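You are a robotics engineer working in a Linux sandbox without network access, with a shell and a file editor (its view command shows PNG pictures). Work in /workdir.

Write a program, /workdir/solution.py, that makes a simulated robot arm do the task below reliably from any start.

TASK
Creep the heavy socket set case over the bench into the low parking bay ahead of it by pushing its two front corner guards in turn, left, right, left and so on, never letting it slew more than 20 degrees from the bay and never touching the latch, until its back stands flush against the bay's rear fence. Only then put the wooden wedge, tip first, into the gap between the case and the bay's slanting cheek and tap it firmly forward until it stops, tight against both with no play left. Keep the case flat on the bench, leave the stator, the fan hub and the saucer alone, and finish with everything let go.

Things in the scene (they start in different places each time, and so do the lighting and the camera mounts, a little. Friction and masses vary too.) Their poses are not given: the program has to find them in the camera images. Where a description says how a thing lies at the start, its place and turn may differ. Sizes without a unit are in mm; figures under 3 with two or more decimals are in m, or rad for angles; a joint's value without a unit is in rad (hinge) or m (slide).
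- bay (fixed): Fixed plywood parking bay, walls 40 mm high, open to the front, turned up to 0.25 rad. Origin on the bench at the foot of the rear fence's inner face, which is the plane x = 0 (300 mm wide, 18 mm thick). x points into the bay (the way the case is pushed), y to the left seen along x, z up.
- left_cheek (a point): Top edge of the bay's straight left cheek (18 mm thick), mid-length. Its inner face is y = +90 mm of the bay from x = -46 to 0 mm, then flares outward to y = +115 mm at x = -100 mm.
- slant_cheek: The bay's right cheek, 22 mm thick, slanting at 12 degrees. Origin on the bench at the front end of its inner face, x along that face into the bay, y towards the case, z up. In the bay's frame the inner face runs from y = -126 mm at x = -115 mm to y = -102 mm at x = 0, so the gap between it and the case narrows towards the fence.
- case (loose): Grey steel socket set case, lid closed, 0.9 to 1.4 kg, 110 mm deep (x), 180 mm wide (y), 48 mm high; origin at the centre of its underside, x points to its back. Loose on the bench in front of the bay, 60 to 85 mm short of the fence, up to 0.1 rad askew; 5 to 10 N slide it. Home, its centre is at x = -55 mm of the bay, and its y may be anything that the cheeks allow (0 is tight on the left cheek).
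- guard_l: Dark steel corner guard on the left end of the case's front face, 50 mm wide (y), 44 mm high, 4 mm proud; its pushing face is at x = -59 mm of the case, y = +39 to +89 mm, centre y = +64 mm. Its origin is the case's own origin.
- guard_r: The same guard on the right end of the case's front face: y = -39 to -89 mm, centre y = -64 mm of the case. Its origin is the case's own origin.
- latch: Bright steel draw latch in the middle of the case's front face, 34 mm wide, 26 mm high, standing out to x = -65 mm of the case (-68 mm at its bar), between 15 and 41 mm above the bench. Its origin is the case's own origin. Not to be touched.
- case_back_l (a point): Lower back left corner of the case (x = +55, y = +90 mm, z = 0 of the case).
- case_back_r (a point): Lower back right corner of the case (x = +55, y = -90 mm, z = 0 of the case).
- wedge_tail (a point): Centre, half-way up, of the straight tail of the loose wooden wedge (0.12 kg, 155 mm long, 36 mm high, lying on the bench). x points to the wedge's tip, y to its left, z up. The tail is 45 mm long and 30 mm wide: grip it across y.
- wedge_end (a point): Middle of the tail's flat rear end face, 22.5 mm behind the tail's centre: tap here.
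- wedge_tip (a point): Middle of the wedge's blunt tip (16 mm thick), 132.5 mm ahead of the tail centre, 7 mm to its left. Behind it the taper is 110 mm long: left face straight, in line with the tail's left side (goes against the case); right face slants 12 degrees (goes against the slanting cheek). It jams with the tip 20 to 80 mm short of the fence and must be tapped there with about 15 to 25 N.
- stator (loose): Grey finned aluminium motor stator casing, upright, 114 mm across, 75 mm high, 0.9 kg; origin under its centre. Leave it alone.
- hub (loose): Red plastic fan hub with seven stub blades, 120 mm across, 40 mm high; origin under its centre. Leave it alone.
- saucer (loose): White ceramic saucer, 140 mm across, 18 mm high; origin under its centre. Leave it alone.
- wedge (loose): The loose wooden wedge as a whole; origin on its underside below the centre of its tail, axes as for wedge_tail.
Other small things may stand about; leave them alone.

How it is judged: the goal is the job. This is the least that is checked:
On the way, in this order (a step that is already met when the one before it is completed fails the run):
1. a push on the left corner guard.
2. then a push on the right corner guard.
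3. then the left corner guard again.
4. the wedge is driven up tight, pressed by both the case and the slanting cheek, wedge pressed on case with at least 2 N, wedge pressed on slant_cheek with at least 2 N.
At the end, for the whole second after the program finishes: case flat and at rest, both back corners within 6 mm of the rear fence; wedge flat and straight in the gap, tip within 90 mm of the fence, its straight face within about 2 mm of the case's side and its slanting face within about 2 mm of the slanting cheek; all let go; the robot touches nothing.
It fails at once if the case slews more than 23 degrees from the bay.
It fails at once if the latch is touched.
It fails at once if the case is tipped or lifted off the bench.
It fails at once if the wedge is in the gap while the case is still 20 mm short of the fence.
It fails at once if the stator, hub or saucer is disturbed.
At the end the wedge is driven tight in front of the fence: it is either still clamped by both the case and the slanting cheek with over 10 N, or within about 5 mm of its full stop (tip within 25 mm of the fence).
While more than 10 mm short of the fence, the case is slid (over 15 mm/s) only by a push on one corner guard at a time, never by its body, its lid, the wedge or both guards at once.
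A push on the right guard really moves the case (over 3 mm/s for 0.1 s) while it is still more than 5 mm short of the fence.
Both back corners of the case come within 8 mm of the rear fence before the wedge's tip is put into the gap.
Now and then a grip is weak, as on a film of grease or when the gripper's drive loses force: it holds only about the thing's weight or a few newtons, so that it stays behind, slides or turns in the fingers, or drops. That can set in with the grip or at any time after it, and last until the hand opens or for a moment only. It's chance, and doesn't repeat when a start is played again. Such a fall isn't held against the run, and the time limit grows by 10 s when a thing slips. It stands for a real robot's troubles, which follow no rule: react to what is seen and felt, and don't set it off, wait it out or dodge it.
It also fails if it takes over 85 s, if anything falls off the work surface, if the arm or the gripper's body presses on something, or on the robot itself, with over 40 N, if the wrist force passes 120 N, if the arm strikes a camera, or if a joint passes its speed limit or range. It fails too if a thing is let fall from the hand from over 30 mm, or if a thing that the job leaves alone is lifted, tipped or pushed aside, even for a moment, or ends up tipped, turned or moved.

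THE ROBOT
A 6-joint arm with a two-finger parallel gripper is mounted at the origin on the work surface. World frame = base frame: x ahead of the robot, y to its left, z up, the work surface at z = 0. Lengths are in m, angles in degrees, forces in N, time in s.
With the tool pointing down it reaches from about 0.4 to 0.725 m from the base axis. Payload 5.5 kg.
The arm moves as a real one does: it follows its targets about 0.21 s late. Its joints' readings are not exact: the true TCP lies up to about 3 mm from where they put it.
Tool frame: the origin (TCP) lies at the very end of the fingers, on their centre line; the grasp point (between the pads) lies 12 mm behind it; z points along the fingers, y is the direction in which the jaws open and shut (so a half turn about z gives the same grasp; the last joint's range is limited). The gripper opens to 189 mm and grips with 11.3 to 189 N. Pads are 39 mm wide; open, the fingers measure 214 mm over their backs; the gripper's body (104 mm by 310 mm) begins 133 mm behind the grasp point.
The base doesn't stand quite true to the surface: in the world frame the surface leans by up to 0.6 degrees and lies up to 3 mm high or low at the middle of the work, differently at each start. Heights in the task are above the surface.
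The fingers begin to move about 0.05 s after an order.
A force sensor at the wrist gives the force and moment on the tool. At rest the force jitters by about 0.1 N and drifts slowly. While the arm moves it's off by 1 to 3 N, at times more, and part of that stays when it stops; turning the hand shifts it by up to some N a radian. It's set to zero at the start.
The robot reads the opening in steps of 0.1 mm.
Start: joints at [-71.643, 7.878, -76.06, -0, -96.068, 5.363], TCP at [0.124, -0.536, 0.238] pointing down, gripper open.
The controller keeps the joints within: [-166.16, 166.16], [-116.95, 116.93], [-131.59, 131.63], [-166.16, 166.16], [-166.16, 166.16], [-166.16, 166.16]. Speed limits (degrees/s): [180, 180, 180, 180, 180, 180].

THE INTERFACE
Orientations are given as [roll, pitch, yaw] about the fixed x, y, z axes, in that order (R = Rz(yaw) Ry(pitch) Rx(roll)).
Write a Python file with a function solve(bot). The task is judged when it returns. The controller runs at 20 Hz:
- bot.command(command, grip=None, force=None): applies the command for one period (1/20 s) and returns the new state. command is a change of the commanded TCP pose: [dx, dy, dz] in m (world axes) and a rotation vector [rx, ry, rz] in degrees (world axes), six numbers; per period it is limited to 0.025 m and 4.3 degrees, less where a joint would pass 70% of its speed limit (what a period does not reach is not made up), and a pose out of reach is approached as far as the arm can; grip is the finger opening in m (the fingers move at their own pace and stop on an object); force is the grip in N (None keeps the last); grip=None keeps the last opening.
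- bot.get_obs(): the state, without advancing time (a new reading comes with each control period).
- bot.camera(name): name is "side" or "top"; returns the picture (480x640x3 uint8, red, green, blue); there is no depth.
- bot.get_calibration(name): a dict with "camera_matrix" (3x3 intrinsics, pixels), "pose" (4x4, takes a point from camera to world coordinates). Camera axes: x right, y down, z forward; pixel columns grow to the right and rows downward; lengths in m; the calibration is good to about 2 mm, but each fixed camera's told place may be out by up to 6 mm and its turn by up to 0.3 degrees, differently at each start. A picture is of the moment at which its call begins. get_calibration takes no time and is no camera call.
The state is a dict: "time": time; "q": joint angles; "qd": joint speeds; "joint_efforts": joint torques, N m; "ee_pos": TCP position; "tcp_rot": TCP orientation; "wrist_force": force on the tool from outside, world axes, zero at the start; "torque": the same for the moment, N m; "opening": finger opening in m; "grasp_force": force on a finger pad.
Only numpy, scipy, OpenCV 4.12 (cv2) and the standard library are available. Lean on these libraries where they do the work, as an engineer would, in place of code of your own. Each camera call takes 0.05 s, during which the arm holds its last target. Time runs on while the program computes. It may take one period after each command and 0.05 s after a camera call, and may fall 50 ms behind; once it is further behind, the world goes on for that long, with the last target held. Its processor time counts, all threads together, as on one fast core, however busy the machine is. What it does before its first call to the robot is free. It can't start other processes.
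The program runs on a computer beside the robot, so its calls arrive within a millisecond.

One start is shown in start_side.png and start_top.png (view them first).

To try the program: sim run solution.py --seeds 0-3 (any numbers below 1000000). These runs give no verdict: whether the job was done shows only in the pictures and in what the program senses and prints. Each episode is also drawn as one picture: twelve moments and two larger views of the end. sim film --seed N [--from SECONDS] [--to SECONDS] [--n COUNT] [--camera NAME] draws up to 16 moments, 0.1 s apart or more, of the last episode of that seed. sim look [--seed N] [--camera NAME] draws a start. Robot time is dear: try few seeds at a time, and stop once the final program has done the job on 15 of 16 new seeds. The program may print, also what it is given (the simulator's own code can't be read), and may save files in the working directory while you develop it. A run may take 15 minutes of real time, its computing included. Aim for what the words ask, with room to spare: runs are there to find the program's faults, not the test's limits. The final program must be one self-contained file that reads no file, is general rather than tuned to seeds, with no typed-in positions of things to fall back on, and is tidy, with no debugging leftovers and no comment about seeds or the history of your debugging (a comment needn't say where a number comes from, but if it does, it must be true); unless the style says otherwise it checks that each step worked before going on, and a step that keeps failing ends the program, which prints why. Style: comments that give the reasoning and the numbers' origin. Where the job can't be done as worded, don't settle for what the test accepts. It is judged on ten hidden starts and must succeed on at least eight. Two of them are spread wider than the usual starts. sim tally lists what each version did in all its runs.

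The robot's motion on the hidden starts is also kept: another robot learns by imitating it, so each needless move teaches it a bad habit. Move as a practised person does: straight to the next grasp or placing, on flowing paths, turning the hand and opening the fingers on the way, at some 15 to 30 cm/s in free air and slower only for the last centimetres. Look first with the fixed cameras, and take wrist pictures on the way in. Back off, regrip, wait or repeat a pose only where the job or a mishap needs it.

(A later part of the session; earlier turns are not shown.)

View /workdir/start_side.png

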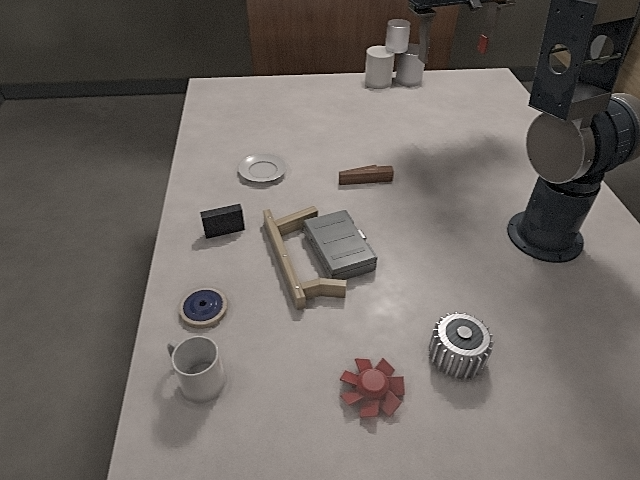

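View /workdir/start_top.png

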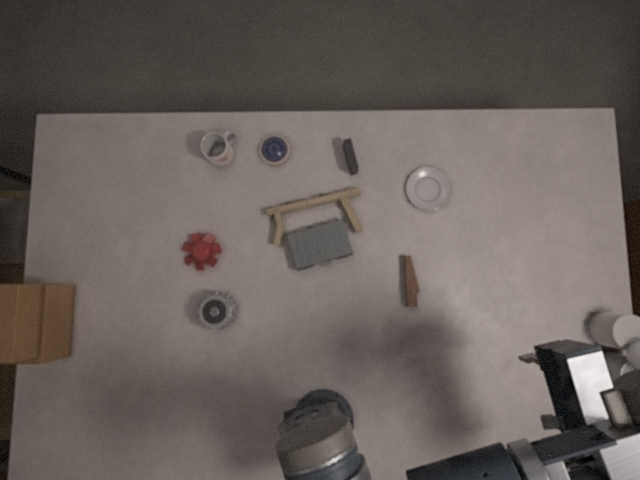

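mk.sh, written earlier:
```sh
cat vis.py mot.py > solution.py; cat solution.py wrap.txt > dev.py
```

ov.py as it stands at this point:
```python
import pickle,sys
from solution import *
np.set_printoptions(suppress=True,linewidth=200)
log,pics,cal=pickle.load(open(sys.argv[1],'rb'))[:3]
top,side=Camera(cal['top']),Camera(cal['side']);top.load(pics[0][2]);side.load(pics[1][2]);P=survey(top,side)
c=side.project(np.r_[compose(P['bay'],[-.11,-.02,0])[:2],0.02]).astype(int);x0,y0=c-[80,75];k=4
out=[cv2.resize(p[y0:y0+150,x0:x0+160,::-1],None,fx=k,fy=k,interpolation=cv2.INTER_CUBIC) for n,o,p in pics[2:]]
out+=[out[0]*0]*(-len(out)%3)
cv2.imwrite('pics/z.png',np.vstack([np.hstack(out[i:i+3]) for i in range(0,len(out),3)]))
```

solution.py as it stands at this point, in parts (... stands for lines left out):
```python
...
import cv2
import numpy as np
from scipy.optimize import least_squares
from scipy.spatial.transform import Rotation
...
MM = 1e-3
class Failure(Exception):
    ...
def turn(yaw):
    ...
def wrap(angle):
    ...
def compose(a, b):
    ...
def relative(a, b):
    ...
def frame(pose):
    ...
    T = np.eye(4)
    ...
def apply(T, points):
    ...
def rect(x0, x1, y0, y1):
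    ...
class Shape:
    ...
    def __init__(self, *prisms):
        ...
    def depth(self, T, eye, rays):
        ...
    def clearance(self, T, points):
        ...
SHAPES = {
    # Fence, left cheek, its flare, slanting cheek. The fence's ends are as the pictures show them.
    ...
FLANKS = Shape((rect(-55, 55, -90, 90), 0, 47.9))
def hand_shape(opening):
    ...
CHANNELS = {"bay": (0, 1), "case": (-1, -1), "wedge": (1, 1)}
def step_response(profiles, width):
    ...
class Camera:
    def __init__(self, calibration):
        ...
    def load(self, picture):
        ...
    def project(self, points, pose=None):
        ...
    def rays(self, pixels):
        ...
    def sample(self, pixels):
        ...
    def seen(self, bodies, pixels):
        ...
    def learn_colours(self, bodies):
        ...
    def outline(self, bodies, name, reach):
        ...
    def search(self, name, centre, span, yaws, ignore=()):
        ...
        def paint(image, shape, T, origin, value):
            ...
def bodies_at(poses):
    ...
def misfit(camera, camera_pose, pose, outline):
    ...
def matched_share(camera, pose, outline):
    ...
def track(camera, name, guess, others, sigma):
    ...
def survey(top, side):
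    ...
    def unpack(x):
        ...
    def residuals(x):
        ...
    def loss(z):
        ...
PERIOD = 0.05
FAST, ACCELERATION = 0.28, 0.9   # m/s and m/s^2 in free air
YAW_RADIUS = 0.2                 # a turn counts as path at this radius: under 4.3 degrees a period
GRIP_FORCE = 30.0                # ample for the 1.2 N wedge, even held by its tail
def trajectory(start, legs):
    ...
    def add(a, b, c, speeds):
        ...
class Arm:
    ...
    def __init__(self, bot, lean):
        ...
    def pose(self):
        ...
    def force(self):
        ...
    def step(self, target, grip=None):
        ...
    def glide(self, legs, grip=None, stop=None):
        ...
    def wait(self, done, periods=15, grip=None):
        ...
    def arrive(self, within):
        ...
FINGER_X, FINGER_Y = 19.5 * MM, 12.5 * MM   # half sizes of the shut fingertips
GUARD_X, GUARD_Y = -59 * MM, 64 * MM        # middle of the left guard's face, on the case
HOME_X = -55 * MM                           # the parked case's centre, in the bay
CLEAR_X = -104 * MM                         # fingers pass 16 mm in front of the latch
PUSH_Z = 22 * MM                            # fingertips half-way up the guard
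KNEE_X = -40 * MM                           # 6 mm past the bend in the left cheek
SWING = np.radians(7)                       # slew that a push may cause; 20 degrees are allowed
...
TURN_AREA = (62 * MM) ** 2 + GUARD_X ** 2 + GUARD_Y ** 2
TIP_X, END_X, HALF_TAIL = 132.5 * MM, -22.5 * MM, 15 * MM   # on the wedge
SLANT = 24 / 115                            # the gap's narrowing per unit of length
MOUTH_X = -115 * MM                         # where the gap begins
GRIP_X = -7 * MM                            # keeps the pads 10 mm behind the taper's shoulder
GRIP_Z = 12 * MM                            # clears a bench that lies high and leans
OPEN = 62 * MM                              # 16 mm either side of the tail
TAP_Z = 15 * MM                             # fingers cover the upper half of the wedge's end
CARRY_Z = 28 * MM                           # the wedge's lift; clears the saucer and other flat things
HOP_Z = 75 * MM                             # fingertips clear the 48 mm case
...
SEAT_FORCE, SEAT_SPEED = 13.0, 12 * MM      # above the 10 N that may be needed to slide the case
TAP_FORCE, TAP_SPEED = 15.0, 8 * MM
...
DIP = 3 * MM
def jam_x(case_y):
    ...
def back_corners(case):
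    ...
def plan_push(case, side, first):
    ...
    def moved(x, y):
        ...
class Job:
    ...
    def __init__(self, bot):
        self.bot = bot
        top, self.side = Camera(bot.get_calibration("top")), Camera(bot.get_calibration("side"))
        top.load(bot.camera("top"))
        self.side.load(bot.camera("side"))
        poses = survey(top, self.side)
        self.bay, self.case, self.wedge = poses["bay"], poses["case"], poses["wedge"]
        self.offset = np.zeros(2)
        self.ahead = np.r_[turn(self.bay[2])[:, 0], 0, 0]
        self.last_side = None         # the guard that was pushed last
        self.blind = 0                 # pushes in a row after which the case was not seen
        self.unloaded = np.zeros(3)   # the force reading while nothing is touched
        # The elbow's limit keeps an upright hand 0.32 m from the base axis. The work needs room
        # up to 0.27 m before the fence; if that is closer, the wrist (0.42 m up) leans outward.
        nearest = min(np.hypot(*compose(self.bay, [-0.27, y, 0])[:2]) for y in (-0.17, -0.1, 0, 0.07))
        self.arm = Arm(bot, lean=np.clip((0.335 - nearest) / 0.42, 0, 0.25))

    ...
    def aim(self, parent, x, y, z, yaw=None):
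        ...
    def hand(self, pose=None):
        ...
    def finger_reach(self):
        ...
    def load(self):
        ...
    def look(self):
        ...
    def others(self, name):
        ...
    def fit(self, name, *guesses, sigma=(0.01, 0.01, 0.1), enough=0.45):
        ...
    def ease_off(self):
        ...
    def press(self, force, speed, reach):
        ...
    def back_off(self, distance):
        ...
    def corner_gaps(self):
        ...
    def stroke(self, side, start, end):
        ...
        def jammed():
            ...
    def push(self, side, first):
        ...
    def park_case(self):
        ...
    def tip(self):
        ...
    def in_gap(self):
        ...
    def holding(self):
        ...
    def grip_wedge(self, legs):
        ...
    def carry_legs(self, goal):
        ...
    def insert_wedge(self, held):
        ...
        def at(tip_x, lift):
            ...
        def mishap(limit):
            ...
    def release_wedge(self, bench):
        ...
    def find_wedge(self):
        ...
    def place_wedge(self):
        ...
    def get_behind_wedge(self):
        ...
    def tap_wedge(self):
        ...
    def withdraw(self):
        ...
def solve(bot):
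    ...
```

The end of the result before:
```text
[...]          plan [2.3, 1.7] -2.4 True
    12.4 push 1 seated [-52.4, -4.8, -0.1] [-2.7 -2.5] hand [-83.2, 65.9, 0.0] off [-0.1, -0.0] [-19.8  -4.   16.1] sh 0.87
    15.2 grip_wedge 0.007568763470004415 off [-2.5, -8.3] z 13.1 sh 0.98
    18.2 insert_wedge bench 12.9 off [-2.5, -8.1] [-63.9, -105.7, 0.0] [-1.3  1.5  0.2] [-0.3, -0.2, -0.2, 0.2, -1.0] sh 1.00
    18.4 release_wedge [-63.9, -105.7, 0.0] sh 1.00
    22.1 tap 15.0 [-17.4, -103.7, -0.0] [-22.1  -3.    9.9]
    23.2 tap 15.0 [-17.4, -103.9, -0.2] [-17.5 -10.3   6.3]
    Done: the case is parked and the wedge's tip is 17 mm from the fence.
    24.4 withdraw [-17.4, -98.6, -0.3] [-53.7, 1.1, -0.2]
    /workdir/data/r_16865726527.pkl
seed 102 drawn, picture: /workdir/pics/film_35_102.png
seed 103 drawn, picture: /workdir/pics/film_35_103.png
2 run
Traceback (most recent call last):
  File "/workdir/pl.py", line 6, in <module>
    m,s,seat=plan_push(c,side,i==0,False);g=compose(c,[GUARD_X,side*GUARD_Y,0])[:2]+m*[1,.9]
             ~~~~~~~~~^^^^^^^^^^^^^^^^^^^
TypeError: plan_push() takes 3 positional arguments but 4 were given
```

```bash
cd /workdir; python3 - <<'E'
m=open('mot.py').read()
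m=m.replace("        self.last_side = None ","        self.hand_body = None         # what the hand hides in the last picture\n        self.last_side = None ")
m=m.replace("the wrist (0.42 m up) leans outward","the wrist (about 0.42 m up) leans out")
open('mot.py','w').write(m)
E
sh mk.sh; sed -n 312,700p solution.py; awk 'length>112' solution.py
```

```text
def survey(top, side):
    """Poses of bay, case and wedge from both cameras, whose own poses are corrected too."""
    # The search area covers the arm's reach in front of the base.
    bay, bay_score = top.search("bay", np.array([0.65, 0.0]), (0.2, 0.35),
                                np.radians(np.arange(-30, 31, 3)))
    poses = {"bay": bay}
    poses["case"], case_score = top.search(
        "case", compose(bay, [-0.128, 0, 0])[:2], (0.06, 0.06),
        bay[2] + np.radians(np.arange(-14, 15, 2)), bodies_at(poses))
    poses["wedge"], wedge_score = top.search(
        "wedge", np.array([0.52, 0.0]), (0.24, 0.55),
        np.radians(np.arange(-180, 180, 6)), bodies_at(poses))
    for name, score in zip(poses, (bay_score, case_score, wedge_score)):
        if score < 0.5:
            raise Failure(f"cannot find the {name} in the top picture")

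    # Each camera may shift and turn about the bay: some 4 mm and 0.3 degrees (one sigma),
    # which covers the stated calibration error and the bench's lean.
    cameras, told = (top, side), (top.pose, side.pose)
    pivot = np.r_[bay[:2], 0]
    sigma = np.tile([4 * MM] * 3 + [np.radians(0.3)] * 3, 2)

    def unpack(x):
        camera_poses = []
        for pose, change in zip(told, (x[:12] * sigma).reshape(2, 6)):
            T = np.eye(4)
            T[:3, :3] = cv2.Rodrigues(change[3:])[0]
            T[:3, 3] = pivot + change[:3] - T[:3, :3] @ pivot
            camera_poses.append(T @ pose)
        return camera_poses, dict(zip(poses, x[12:].reshape(3, 3)))

    def residuals(x):
        camera_poses, now = unpack(x)
        # Neighbouring samples share their errors, so the priors are weighed up.
        return np.concatenate([3 * x[:12]] + [misfit(cameras[i], camera_poses[i], now[name], found)
                                          for (i, name), found in outlines.items()])

    def loss(z):
        """Soft L1 for the edges, some of which are false; plain squares for the priors."""
        t = 1 + z / 0.25
        rho = np.array([0.5 * (np.sqrt(t) - 1), t ** -0.5, -2 * t ** -1.5])
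        rho[:, :12] = z[:12], np.ones(12), np.zeros(12)
        return rho

    x = np.r_[np.zeros(12), np.ravel(list(poses.values()))]
    for reach in (8, 4, 2):
        bodies = bodies_at(poses)
        for camera in cameras:
            camera.learn_colours(bodies)
        outlines = {(i, name): camera.outline(bodies, name, reach)
                    for i, camera in enumerate(cameras) for name in poses}
        x = least_squares(residuals, x, loss=loss, x_scale="jac", max_nfev=8).x
        (top.pose, side.pose), poses = unpack(x)
    return poses


# ------------------------------------------------------------------ motion

PERIOD = 0.05
FAST, ACCELERATION = 0.28, 0.9   # m/s and m/s^2 in free air
YAW_RADIUS = 0.2                 # a turn counts as path at this radius: under 4.3 degrees a period
GRIP_FORCE = 30.0                # ample for the 1.2 N wedge, even held by its tail


def trajectory(start, legs):
    """One target (x, y, z, yaw) per period along legs (point, speed, corner radius)."""
    scale = np.array([1, 1, 1, YAW_RADIUS])
    knots = np.array([start] + [leg[0] for leg in legs]) * scale
    points, limits = [knots[0]], [0.0]

    def add(a, b, c, speeds):
        """Append the parabola from a to c whose tangents meet in b."""
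        n = 2 + int((np.linalg.norm(b - a) + np.linalg.norm(c - b)) / (0.5 * MM))
        t = np.linspace(0, 1, n + 1)[1:, None]
        points.extend((1 - t) ** 2 * a + 2 * t * (1 - t) * b + t ** 2 * c)
        limits.extend(np.linspace(*speeds, n))

    for i, (_, speed, radius) in enumerate(legs, 1):
        here, corner = points[-1], knots[i]
        before = np.linalg.norm(corner - here) + 1e-9
        after = np.linalg.norm(knots[i + 1] - corner) + 1e-9 if i < len(legs) else 0
        radius = min(radius, 0.9 * before, 0.5 * after)
        entry = corner + (here - corner) * radius / before
        add(here, (here + entry) / 2, entry, (speed, speed))
        if radius > 0:
            add(entry, corner, corner + (knots[i + 1] - corner) * radius / after, (speed, legs[i][1]))

    # Speed is limited in the bends, then by the acceleration from the start and to the end.
    points, v = np.array(points), np.array(limits)
    steps = np.diff(points, axis=0)
    ds = np.linalg.norm(steps, axis=1) + 1e-12
    bend = np.linalg.norm(np.diff(steps / ds[:, None], axis=0), axis=1) / np.maximum(ds[1:], 0.1 * MM)
    v[1:-1] = np.minimum(v[1:-1], np.sqrt(ACCELERATION / (bend + 1e-9)))
    v[-1] = 0
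    s = 2 * ACCELERATION * np.r_[0, np.cumsum(ds)]
    speeding_up = np.minimum.accumulate(v ** 2 - s) + s
    slowing_down = np.minimum.accumulate((v ** 2 + s)[::-1])[::-1] - s
    v = np.sqrt(np.maximum(np.minimum(speeding_up, slowing_down), 1e-10))
    t = np.r_[0, np.cumsum(2 * ds / (v[1:] + v[:-1]))]
    ticks = np.linspace(0, t[-1], 2 + int(t[-1] / PERIOD))[1:]
    return np.column_stack([np.interp(ticks, t, column) for column in points.T]) / scale


class Arm:
    """The hand, pointing down, as (x, y, z, yaw); its jaws lie across the yaw direction."""

    def __init__(self, bot, lean):
        self.bot = bot
        self.state = bot.get_obs()
        self.target = self.pose
        self.rotation = Rotation.from_euler("xyz", self.state["tcp_rot"], degrees=True)
        self.lean, self.working_lean = 0.0, lean

    @property
    def pose(self):
        return np.r_[self.state["ee_pos"], np.radians(self.state["tcp_rot"][2])]

    @property
    def force(self):
        return np.array(self.state["wrist_force"])

    def step(self, target, grip=None):
        self.lean = min(self.lean + 0.005, self.working_lean)   # eased in during the first move
        rotation = Rotation.from_euler("xyz", [np.pi, self.lean, target[3]])
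        # Kept under the controller's 25 mm a period, or `target` would lose track of it.
        move = target[:3] - self.target[:3]
        move *= min(1, 20 * MM / (np.linalg.norm(move) + 1e-9))
        change = np.r_[move, (rotation * self.rotation.inv()).as_rotvec(degrees=True)]
        self.state = self.bot.command(change, grip=grip, force=GRIP_FORCE)
        self.target, self.rotation = np.r_[self.target[:3] + move, target[3]], rotation

    def glide(self, legs, grip=None, stop=None):
        """Follow the legs in one flowing move; False if `stop()` ended it early.

        `grip` is an opening, or a function that gives one (or None) along the way.
        """
        for target in trajectory(self.target, legs):
            self.step(target, grip() if callable(grip) else grip)
            if stop and stop():
                return False
        return True

    def wait(self, done, periods=15, grip=None):
        """Hold the target until `done()`; False if that does not come."""
        for _ in range(periods):
            self.step(self.target, grip)
            if done():
                return True
        return False

    def arrive(self, within):
        """Let the arm, which runs 0.2 s behind its targets, catch up."""
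        self.wait(lambda: np.linalg.norm((self.pose - self.target)[:3]) < within, 10)


# --------------------------------------------------------------------- job

FINGER_X, FINGER_Y = 19.5 * MM, 12.5 * MM   # half sizes of the shut fingertips
GUARD_X, GUARD_Y = -59 * MM, 64 * MM        # middle of the left guard's face, on the case
HOME_X = -55 * MM                           # the parked case's centre, in the bay
CLEAR_X = -104 * MM                         # fingers pass 16 mm in front of the latch
PUSH_Z = 22 * MM                            # fingertips half-way up the guard
KNEE_X = -40 * MM                           # 6 mm past the bend in the left cheek
SWING = np.radians(7)                       # slew that a push may cause; 20 degrees are allowed
# A push (dx, dy) at the point (px, py) turns a sliding body by
# (px dy - py dx) / (c^2 + px^2 + py^2); c = 62 mm fits the turn measured on this case.
TURN_AREA = (62 * MM) ** 2 + GUARD_X ** 2 + GUARD_Y ** 2

TIP_X, END_X, HALF_TAIL = 132.5 * MM, -22.5 * MM, 15 * MM   # on the wedge
SLANT = 24 / 115                            # the gap's narrowing per unit of length
MOUTH_X = -115 * MM                         # where the gap begins
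GRIP_X = -7 * MM                            # keeps the pads 10 mm behind the taper's shoulder
GRIP_Z = 12 * MM                            # clears a bench that lies high and leans
OPEN = 62 * MM                              # 16 mm either side of the tail
TAP_Z = 15 * MM                             # fingers cover the upper half of the wedge's end
CARRY_Z = 28 * MM                           # the wedge's lift; clears the saucer and other flat things
HOP_Z = 75 * MM                             # fingertips clear the 48 mm case

# The arm gives about 1 mm per 5.5 N and stops late, so against a hard stop the force peaks
# up to about 10 N above the one that ends a press, and the more the faster it goes.
SEAT_FORCE, SEAT_SPEED = 13.0, 12 * MM      # above the 10 N that may be needed to slide the case
TAP_FORCE, TAP_SPEED = 15.0, 8 * MM
# On reversing, joint friction raises the hand by about 3 mm. Backing off downwards keeps
# the fingers, which stick to what they press, from lifting it.
DIP = 3 * MM


def jam_x(case_y):
    """Where the 16 mm tip meets both sides; the gap is 12 mm at the fence with the case at y = 0."""
    return (case_y - 4 * MM) / SLANT


def back_corners(case):
    """The case's left and right back corners, from its pose in the bay."""
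    return np.array([compose(case, [55 * MM, y, 0])[:2] for y in (90 * MM, -90 * MM)])


def plan_push(case, side, first):
    """Choose a guard's move in the bay; also gives the slew to expect, and whether it seats.

    The fingers take the guard along with them, so a slanting stroke steers the case.
    """
    guard = compose(case, [GUARD_X, side * GUARD_Y, 0])
    remaining = max(HOME_X + GUARD_X - guard[0], 0)
    # Left to itself a pushed guard swings outward at a slope of about 0.5; the fingers'
    # friction can hold it to the slopes tried here.
    dx, slope = np.meshgrid(np.arange(15, 51) * MM, side * np.linspace(-0.3, 0.75, 22))
    if first:   # leave a real push for the left guard's second turn
        dx = np.minimum(dx, remaining - 25 * MM)
    seats = dx > remaining - 8 * MM
    dx = np.where(seats, remaining, dx)
    dy = dx * slope
    slew = case[2] + (GUARD_X * dy - side * GUARD_Y * dx) / TURN_AREA
    # The other corner cannot get ahead of one that is on the fence.
    slew = np.where(seats, side * np.minimum(side * slew, 0), slew)

    def moved(x, y):
        x, y = x - GUARD_X, y - side * GUARD_Y
        return (guard[0] + dx + x * np.cos(slew) - y * np.sin(slew),
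                guard[1] + dy + x * np.sin(slew) + y * np.cos(slew))

    # Long strokes are good; much slew and rubbing on a cheek are bad. So is, above all towards
    # the end, a front off y = 0: close to the left cheek, the case leaves the widest gap.
    # The left back corner can catch on that cheek's knee, so it passes it 7 mm wide.
    left_limit = 83 * MM if back_corners(case)[0, 0] < KNEE_X else 90 * MM
    left_y, (right_x, right_y) = moved(55 * MM, 90 * MM)[1], moved(55 * MM, -90 * MM)
    rubbing = np.maximum(left_y - left_limit, 0) + np.maximum(SLANT * right_x - 100 * MM - right_y, 0)
    cost = (-dx + 10 * rubbing + 0.5 * np.maximum(-side * slew - SWING, 0)
            + (1.2 if remaining < 45 * MM else 0.3) * np.abs(moved(GUARD_X, 0)[1]))
    best = np.unravel_index(cost.argmin(), cost.shape)
    return np.array([dx[best], dy[best]]), slew[best], bool(seats[best])


class Job:
    """Things' poses are kept as the cameras see them; `offset` takes them to the arm's frame."""

    def __init__(self, bot):
        self.bot = bot
        top, self.side = Camera(bot.get_calibration("top")), Camera(bot.get_calibration("side"))
        top.load(bot.camera("top"))
        self.side.load(bot.camera("side"))
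        poses = survey(top, self.side)
        self.bay, self.case, self.wedge = poses["bay"], poses["case"], poses["wedge"]
        self.offset = np.zeros(2)
        self.ahead = np.r_[turn(self.bay[2])[:, 0], 0, 0]
        self.hand_body = None         # what the hand hides in the last picture
        self.last_side = None         # the guard that was pushed last
        self.blind = 0                 # pushes in a row after which the case was not seen
        self.unloaded = np.zeros(3)   # the force reading while nothing is touched
        # The elbow's limit keeps an upright hand 0.32 m from the base axis. The work needs room
        # up to 0.27 m before the fence; if that is closer, the wrist (about 0.42 m up) leans out.
        nearest = min(np.hypot(*compose(self.bay, [-0.27, y, 0])[:2]) for y in (-0.17, -0.1, 0, 0.07))
        self.arm = Arm(bot, lean=np.clip((0.335 - nearest) / 0.42, 0, 0.25))

    # -- aiming and sensing

    def aim(self, parent, x, y, z, yaw=None):
        """Hand target over a point of a thing's frame; square to the bay unless told otherwise."""
        return np.r_[compose(parent, [x, y, 0])[:2] + self.offset, z, self.bay[2] if yaw is None else yaw]

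    def hand(self, pose=None):
        """Planar pose of the hand (or of a hand target) in the cameras' frame."""
        pose = self.arm.pose if pose is None else pose
        return np.r_[pose[:2] - self.offset, pose[3]]

    def finger_reach(self):
        """From the TCP to what the fingers push; leaning, they touch it about 22 mm up."""
        return FINGER_X + 22 * MM * self.arm.lean

    def load(self):
        """Force on the hand along the bay's axes."""
        force = self.arm.force - self.unloaded
        return np.r_[turn(-self.bay[2]) @ force[:2], force[2]]

    def look(self):
        """Take a side picture and note what the hand hides in it."""
        self.arm.state = self.bot.get_obs()
        self.side.load(self.bot.camera("side"))
        self.hand_body = ("unknown", hand_shape(self.arm.state["opening"]),
                          frame([*self.hand(), self.arm.pose[2], self.arm.lean]))

    def others(self, name):
        poses = {"bay": self.bay, "case": self.case, "wedge": self.wedge}
        del poses[name]
        return bodies_at(poses) + [self.hand_body]

    def fit(self, name, *guesses, sigma=(0.01, 0.01, 0.1), enough=0.45):
        """A thing's pose in the last picture, or None if it is near none of the guesses."""
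        others = self.others(name)
        pose, share = max((track(self.side, name, guess, others, sigma) for guess in guesses),
                          key=lambda result: result[1])
        return pose if share > enough else None

    def ease_off(self):
        """Take back the targets that the arm has not reached, before they build up force."""
        self.arm.step(self.back_off(2 * MM)[0])

    def press(self, force, speed, reach):
        """Creep ahead until pushed back with `force`, then ease off; False if `reach` runs out."""
        arm = self.arm
        for _ in range(int(reach / (speed * PERIOD))):
            load = self.load()
            if -load[0] > force:
                self.ease_off()
                return True
            # The fingers stick to what they push, so they yield to forces across the push;
            # the gains are small enough for the arm's lag, and the first 2 N may be sensor error.
            aside, up = (load[1:] - np.clip(load[1:], -2, 2)) * [0.04 * MM, 0.015 * MM]
            move = turn(self.bay[2]) @ [speed * PERIOD, aside]
            arm.step(arm.target + np.r_[move, up, 0])
        return False

    def back_off(self, distance):
        """Leg that draws the fingers straight back from what they press."""
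        pose = np.r_[self.arm.pose[:3], self.arm.target[3]]
        return pose - self.ahead * distance - [0, 0, DIP, 0], 0.15, 4 * MM

    # -- parking the case

    def corner_gaps(self):
        """Distances of the case's left and right back corners from the fence."""
        return -back_corners(relative(self.bay, self.case))[:, 0]

    def stroke(self, side, start, end):
        """Go to the guard and move the fingers from start to end; False if the case jams."""
        arm = self.arm
        came_from, self.last_side = self.last_side, side
        behind = self.aim(self.case, CLEAR_X, side * GUARD_Y, PUSH_Z)
        if came_from is None:   # swing round the base, well above the things on the bench
            above = self.aim(self.case, CLEAR_X, side * GUARD_Y - 0.03, 0.1)
            midway = (arm.target + above) / 2
            midway[:2] *= max(1, 0.45 / np.hypot(*midway[:2]))
            legs = [(midway, FAST, 0.25), (above, FAST, 0.06), (behind, 0.2, 0.02)]
        elif came_from != side:   # round the latch in a U
            legs = [self.back_off(10 * MM),
                    (self.aim(self.case, CLEAR_X, -side * GUARD_Y, PUSH_Z - DIP), 0.2, 0.02),
                    (behind, 0.24, 0.02)]
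        else:
            arm.glide([self.back_off(8 * MM)])
            arm.arrive(3 * MM)
            legs = []
        legs += [(self.aim(self.bay, start[0] - 5 * MM, start[1], PUSH_Z), 0.08, 2 * MM),
                 (self.aim(self.bay, *start, PUSH_Z), 0.06, 2 * MM),
                 (self.aim(self.bay, *end, PUSH_Z), 0.06, 0)]

        def jammed():
            at_this_guard = side * relative(self.bay, self.hand())[1] > 0
            return at_this_guard and np.linalg.norm(self.load()[:2]) > SEAT_FORCE

        return arm.glide(legs, grip=0.0, stop=jammed)

    def push(self, side, first):
        """Push the left (+1) or right (-1) guard: the result is "moved", "missed" or "seated"."""
        before = relative(self.bay, self.case)
        guard = compose(before, [GUARD_X, side * GUARD_Y, 0])[:2]
        move, slew, seats = plan_push(before, side, first)
        # On a slewed case the fingers touch with a corner, a little sooner.
        start = guard - [self.finger_reach() + FINGER_Y * abs(before[2]), 0]
        end = guard + move - [self.finger_reach() + FINGER_Y * abs(slew) + seats * MM, 0]
        free = self.stroke(side, start, end)
        if seats:
            free = not self.press(SEAT_FORCE, SEAT_SPEED, 20 * MM)
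        elif free:
            self.arm.arrive(1 * MM)
            free = np.linalg.norm(self.load()[:2]) < SEAT_FORCE
        if not (free or seats):
            self.ease_off()

        self.look()
        guesses = [compose(np.r_[self.hand()[:2], self.bay[2] + slew + error],
                           [self.finger_reach() - GUARD_X, -side * GUARD_Y, 0])
                   for error in np.radians([0, -4, 4])]
        seen = self.fit("case", *guesses)
        # One bad picture is bridged by the fingers' own position and the expected turn.
        self.blind = self.blind + 1 if seen is None else 0
        if self.blind > 1:
            raise Failure("lost sight of the case")
        self.case = guesses[0] if seen is None else seen
        case = relative(self.bay, self.case)
        if abs(case[2]) > np.radians(19):
            raise Failure("the case has slewed too far")

        if not free:
            left_x, left_y = back_corners(case)[0]
            if left_x < KNEE_X and left_y > 87 * MM:
                # Pushing on would only pivot the case about that corner.
                raise Failure("the case is caught on the knee of the left cheek")
            return "seated" if seats and self.corner_gaps().min() < 6 * MM else "moved"
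        if first and compose(case, [GUARD_X, GUARD_Y, 0])[0] < guard[0] + 4 * MM:
```

```bash
cd /workdir; sed -i 's/np.array(\[0.65, 0.0\]), (0.2, 0.35)/np.array([0.65, 0.0]), (0.2, 0.4)/; s/^                                          for (i, name), found/                                              for (i, name), found/' vis.py; sed -i 's/self.blind = 0                 #/self.blind = 0                #/' mot.py; sh mk.sh; sim run solution.py --seeds 2000-2007 | grep -v drawn
```

```text
seed 2000: ran (28.92 s, 0.17 s of it while the program computed)
  peaks (forces smoothed over 0.04 s; joint_speed as a share of its limit): {'wrist_N': 25.87, 'joint_speed': 0.21}
  printed:
    Done: the case is parked and the wedge's tip is 19 mm from the fence.
seed 2001: ran (27.43 s, 0.18 s of it while the program computed)
  peaks (forces smoothed over 0.04 s; joint_speed as a share of its limit): {'wrist_N': 25.3, 'joint_speed': 0.19}
  printed:
    Done: the case is parked and the wedge's tip is 20 mm from the fence.
seed 2002: ran (29.06 s, 0.16 s of it while the program computed)
  peaks (forces smoothed over 0.04 s; joint_speed as a share of its limit): {'wrist_N': 36.93, 'joint_speed': 0.2}
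  printed:
    Done: the case is parked and the wedge's tip is 22 mm from the fence.
seed 2003: ran (23.82 s, 0.12 s of it while the program computed)
  peaks (forces smoothed over 0.04 s; joint_speed as a share of its limit): {'wrist_N': 35.57, 'joint_speed': 0.28}
  printed:
    Done: the case is parked and the wedge's tip is 19 mm from the fence.
seed 2004: ran (29.74 s, 0.24 s of it while the program computed)
  peaks (forces smoothed over 0.04 s; joint_speed as a share of its limit): {'wrist_N': 27.87, 'joint_speed': 0.18}
  printed:
    Done: the case is parked and the wedge's tip is 21 mm from the fence.
seed 2005: ran (27.71 s, 0.16 s of it while the program computed)
  peaks (forces smoothed over 0.04 s; joint_speed as a share of its limit): {'wrist_N': 23.7, 'joint_speed': 0.19}
  printed:
    Done: the case is parked and the wedge's tip is 19 mm from the fence.
seed 2006: ran (29.68 s, 0.18 s of it while the program computed)
  peaks (forces smoothed over 0.04 s; joint_speed as a share of its limit): {'wrist_N': 25.72, 'joint_speed': 0.2}
  printed:
    Done: the case is parked and the wedge's tip is 21 mm from the fence.
seed 2007: ran (28.49 s, 0.24 s of it while the program computed)
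  peaks (forces smoothed over 0.04 s; joint_speed as a share of its limit): {'wrist_N': 31.44, 'joint_speed': 0.21}
  printed:
    Done: the case is parked and the wedge's tip is 20 mm from the fence.
8 run
```

```bash
cd /workdir; sim run solution.py --seeds 2008-2015 | grep -v drawn; sim tally | tail -4; python3 - <<'E'
import cv2,glob,numpy as np,os
out=[]
for s in range(2000,2016):
    im=cv2.imread(max(glob.glob(f'pics/film_*_{s}.png'),key=os.path.getmtime))[675:,600:]
    im=cv2.resize(im[150:350,190:430],None,fx=2,fy=2,interpolation=cv2.INTER_CUBIC);cv2.putText(im,str(s),(5,25),0,.8,(0,255,255),2);out.append(im)
cv2.imwrite('pics/z.png',np.vstack([np.hstack(out[i:i+4]) for i in range(0,16,4)]))
E
```

View /workdir/pics/z.png

```text
seed 2008: ran (28.88 s, 0.08 s of it while the program computed)
  peaks (forces smoothed over 0.04 s; joint_speed as a share of its limit): {'wrist_N': 32.28, 'joint_speed': 0.22}
  printed:
    Done: the case is parked and the wedge's tip is 19 mm from the fence.
seed 2009: ran (27.65 s, 0.15 s of it while the program computed)
  peaks (forces smoothed over 0.04 s; joint_speed as a share of its limit): {'wrist_N': 34.46, 'joint_speed': 0.22}
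  printed:
    Done: the case is parked and the wedge's tip is 20 mm from the fence.
seed 2010: ran (28.48 s, 0.18 s of it while the program computed)
  peaks (forces smoothed over 0.04 s; joint_speed as a share of its limit): {'wrist_N': 35.6, 'joint_speed': 0.23}
  printed:
    Done: the case is parked and the wedge's tip is 19 mm from the fence.
seed 2011: ran (28.18 s, 0.13 s of it while the program computed)
  peaks (forces smoothed over 0.04 s; joint_speed as a share of its limit): {'wrist_N': 26.34, 'joint_speed': 0.39}
  printed:
    Done: the case is parked and the wedge's tip is 20 mm from the fence.
seed 2012: ran (28.02 s, 0.17 s of it while the program computed)
  peaks (forces smoothed over 0.04 s; joint_speed as a share of its limit): {'wrist_N': 24.37, 'joint_speed': 0.19}
  printed:
    Done: the case is parked and the wedge's tip is 22 mm from the fence.
seed 2013: ran (25.46 s, 0.16 s of it while the program computed)
  peaks (forces smoothed over 0.04 s; joint_speed as a share of its limit): {'wrist_N': 26.97, 'joint_speed': 0.19}
  printed:
    Done: the case is parked and the wedge's tip is 20 mm from the fence.
seed 2014: ran (24.4 s, 0.2 s of it while the program computed)
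  peaks (forces smoothed over 0.04 s; joint_speed as a share of its limit): {'wrist_N': 24.72, 'joint_speed': 0.33}
  printed:
    Done: the case is parked and the wedge's tip is 20 mm from the fence.
seed 2015: ran (29.92 s, 0.17 s of it while the program computed)
  peaks (forces smoothed over 0.04 s; joint_speed as a share of its limit): {'wrist_N': 27.33, 'joint_speed': 0.32}
  printed:
    Done: the case is parked and the wedge's tip is 18 mm from the fence.
8 run
version 9, devf.py: 1 runs, on seeds 5; peak wrist force 32 N, highest fall 0 mm, largest shift of a thing to be left alone 0 mm
version 10, dev.py: 2 runs, on seeds 100-101; peak wrist force 36 N, highest fall 3 mm, largest shift of a thing to be left alone 0 mm
version 11, dev.py: 3 runs, on seeds 100,102-103; peak wrist force 35 N, highest fall 1 mm, largest shift of a thing to be left alone 0 mm
version 12, solution.py as it stands: 16 runs, on seeds 2000-2015; peak wrist force 37 N, highest fall 2 mm, largest shift of a thing to be left alone 0 mm
```

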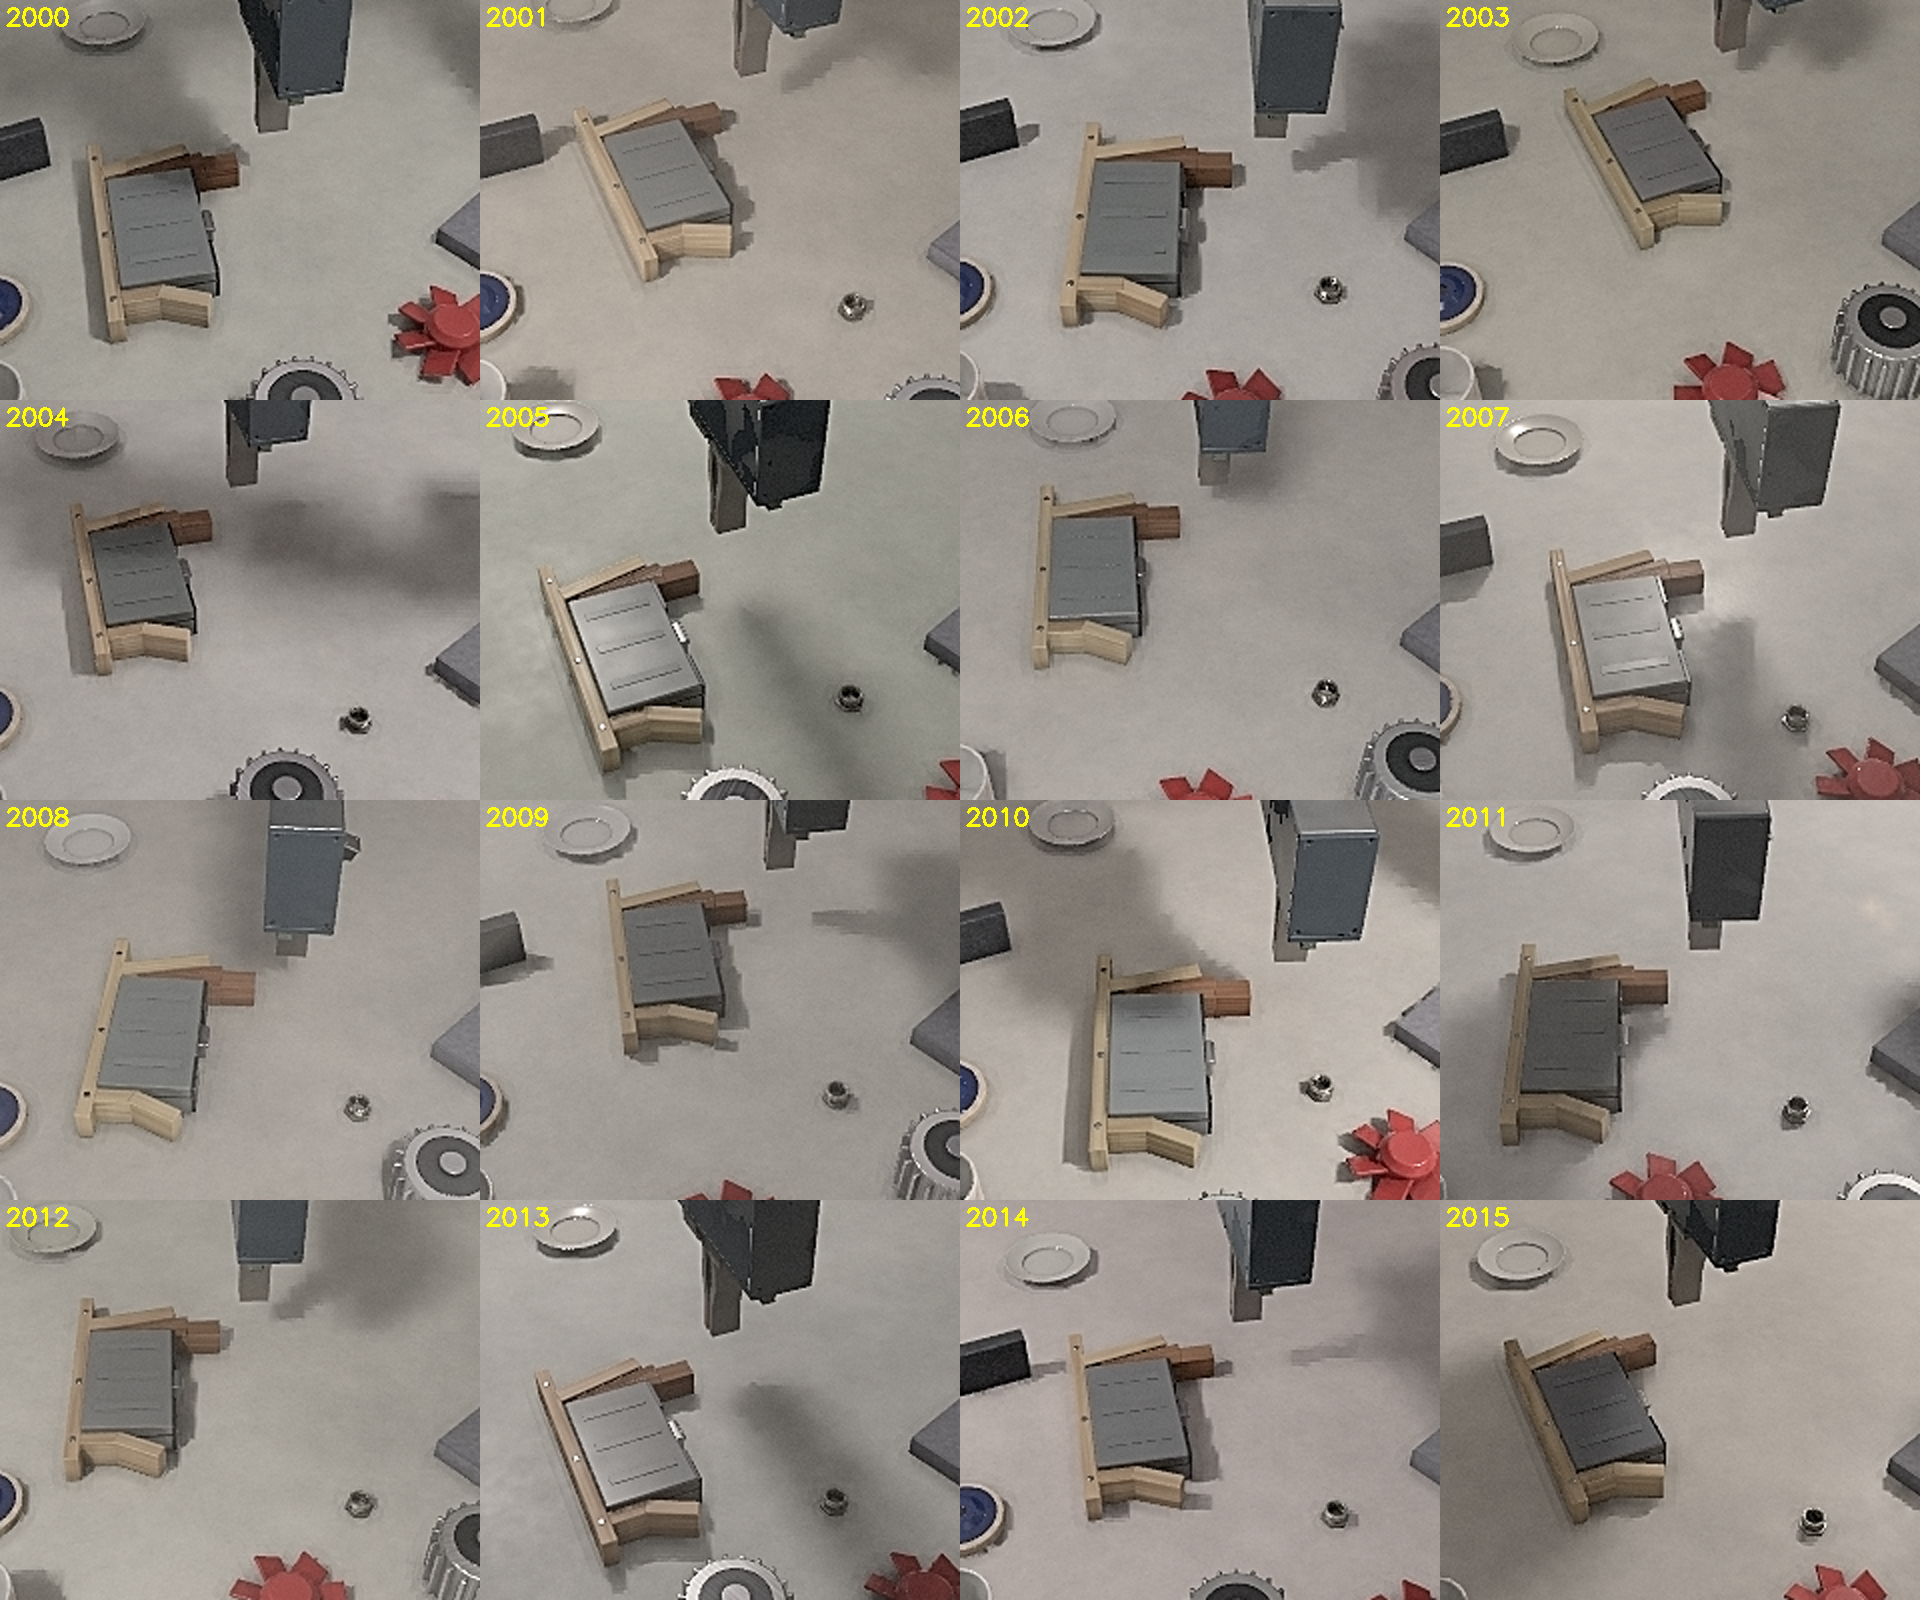

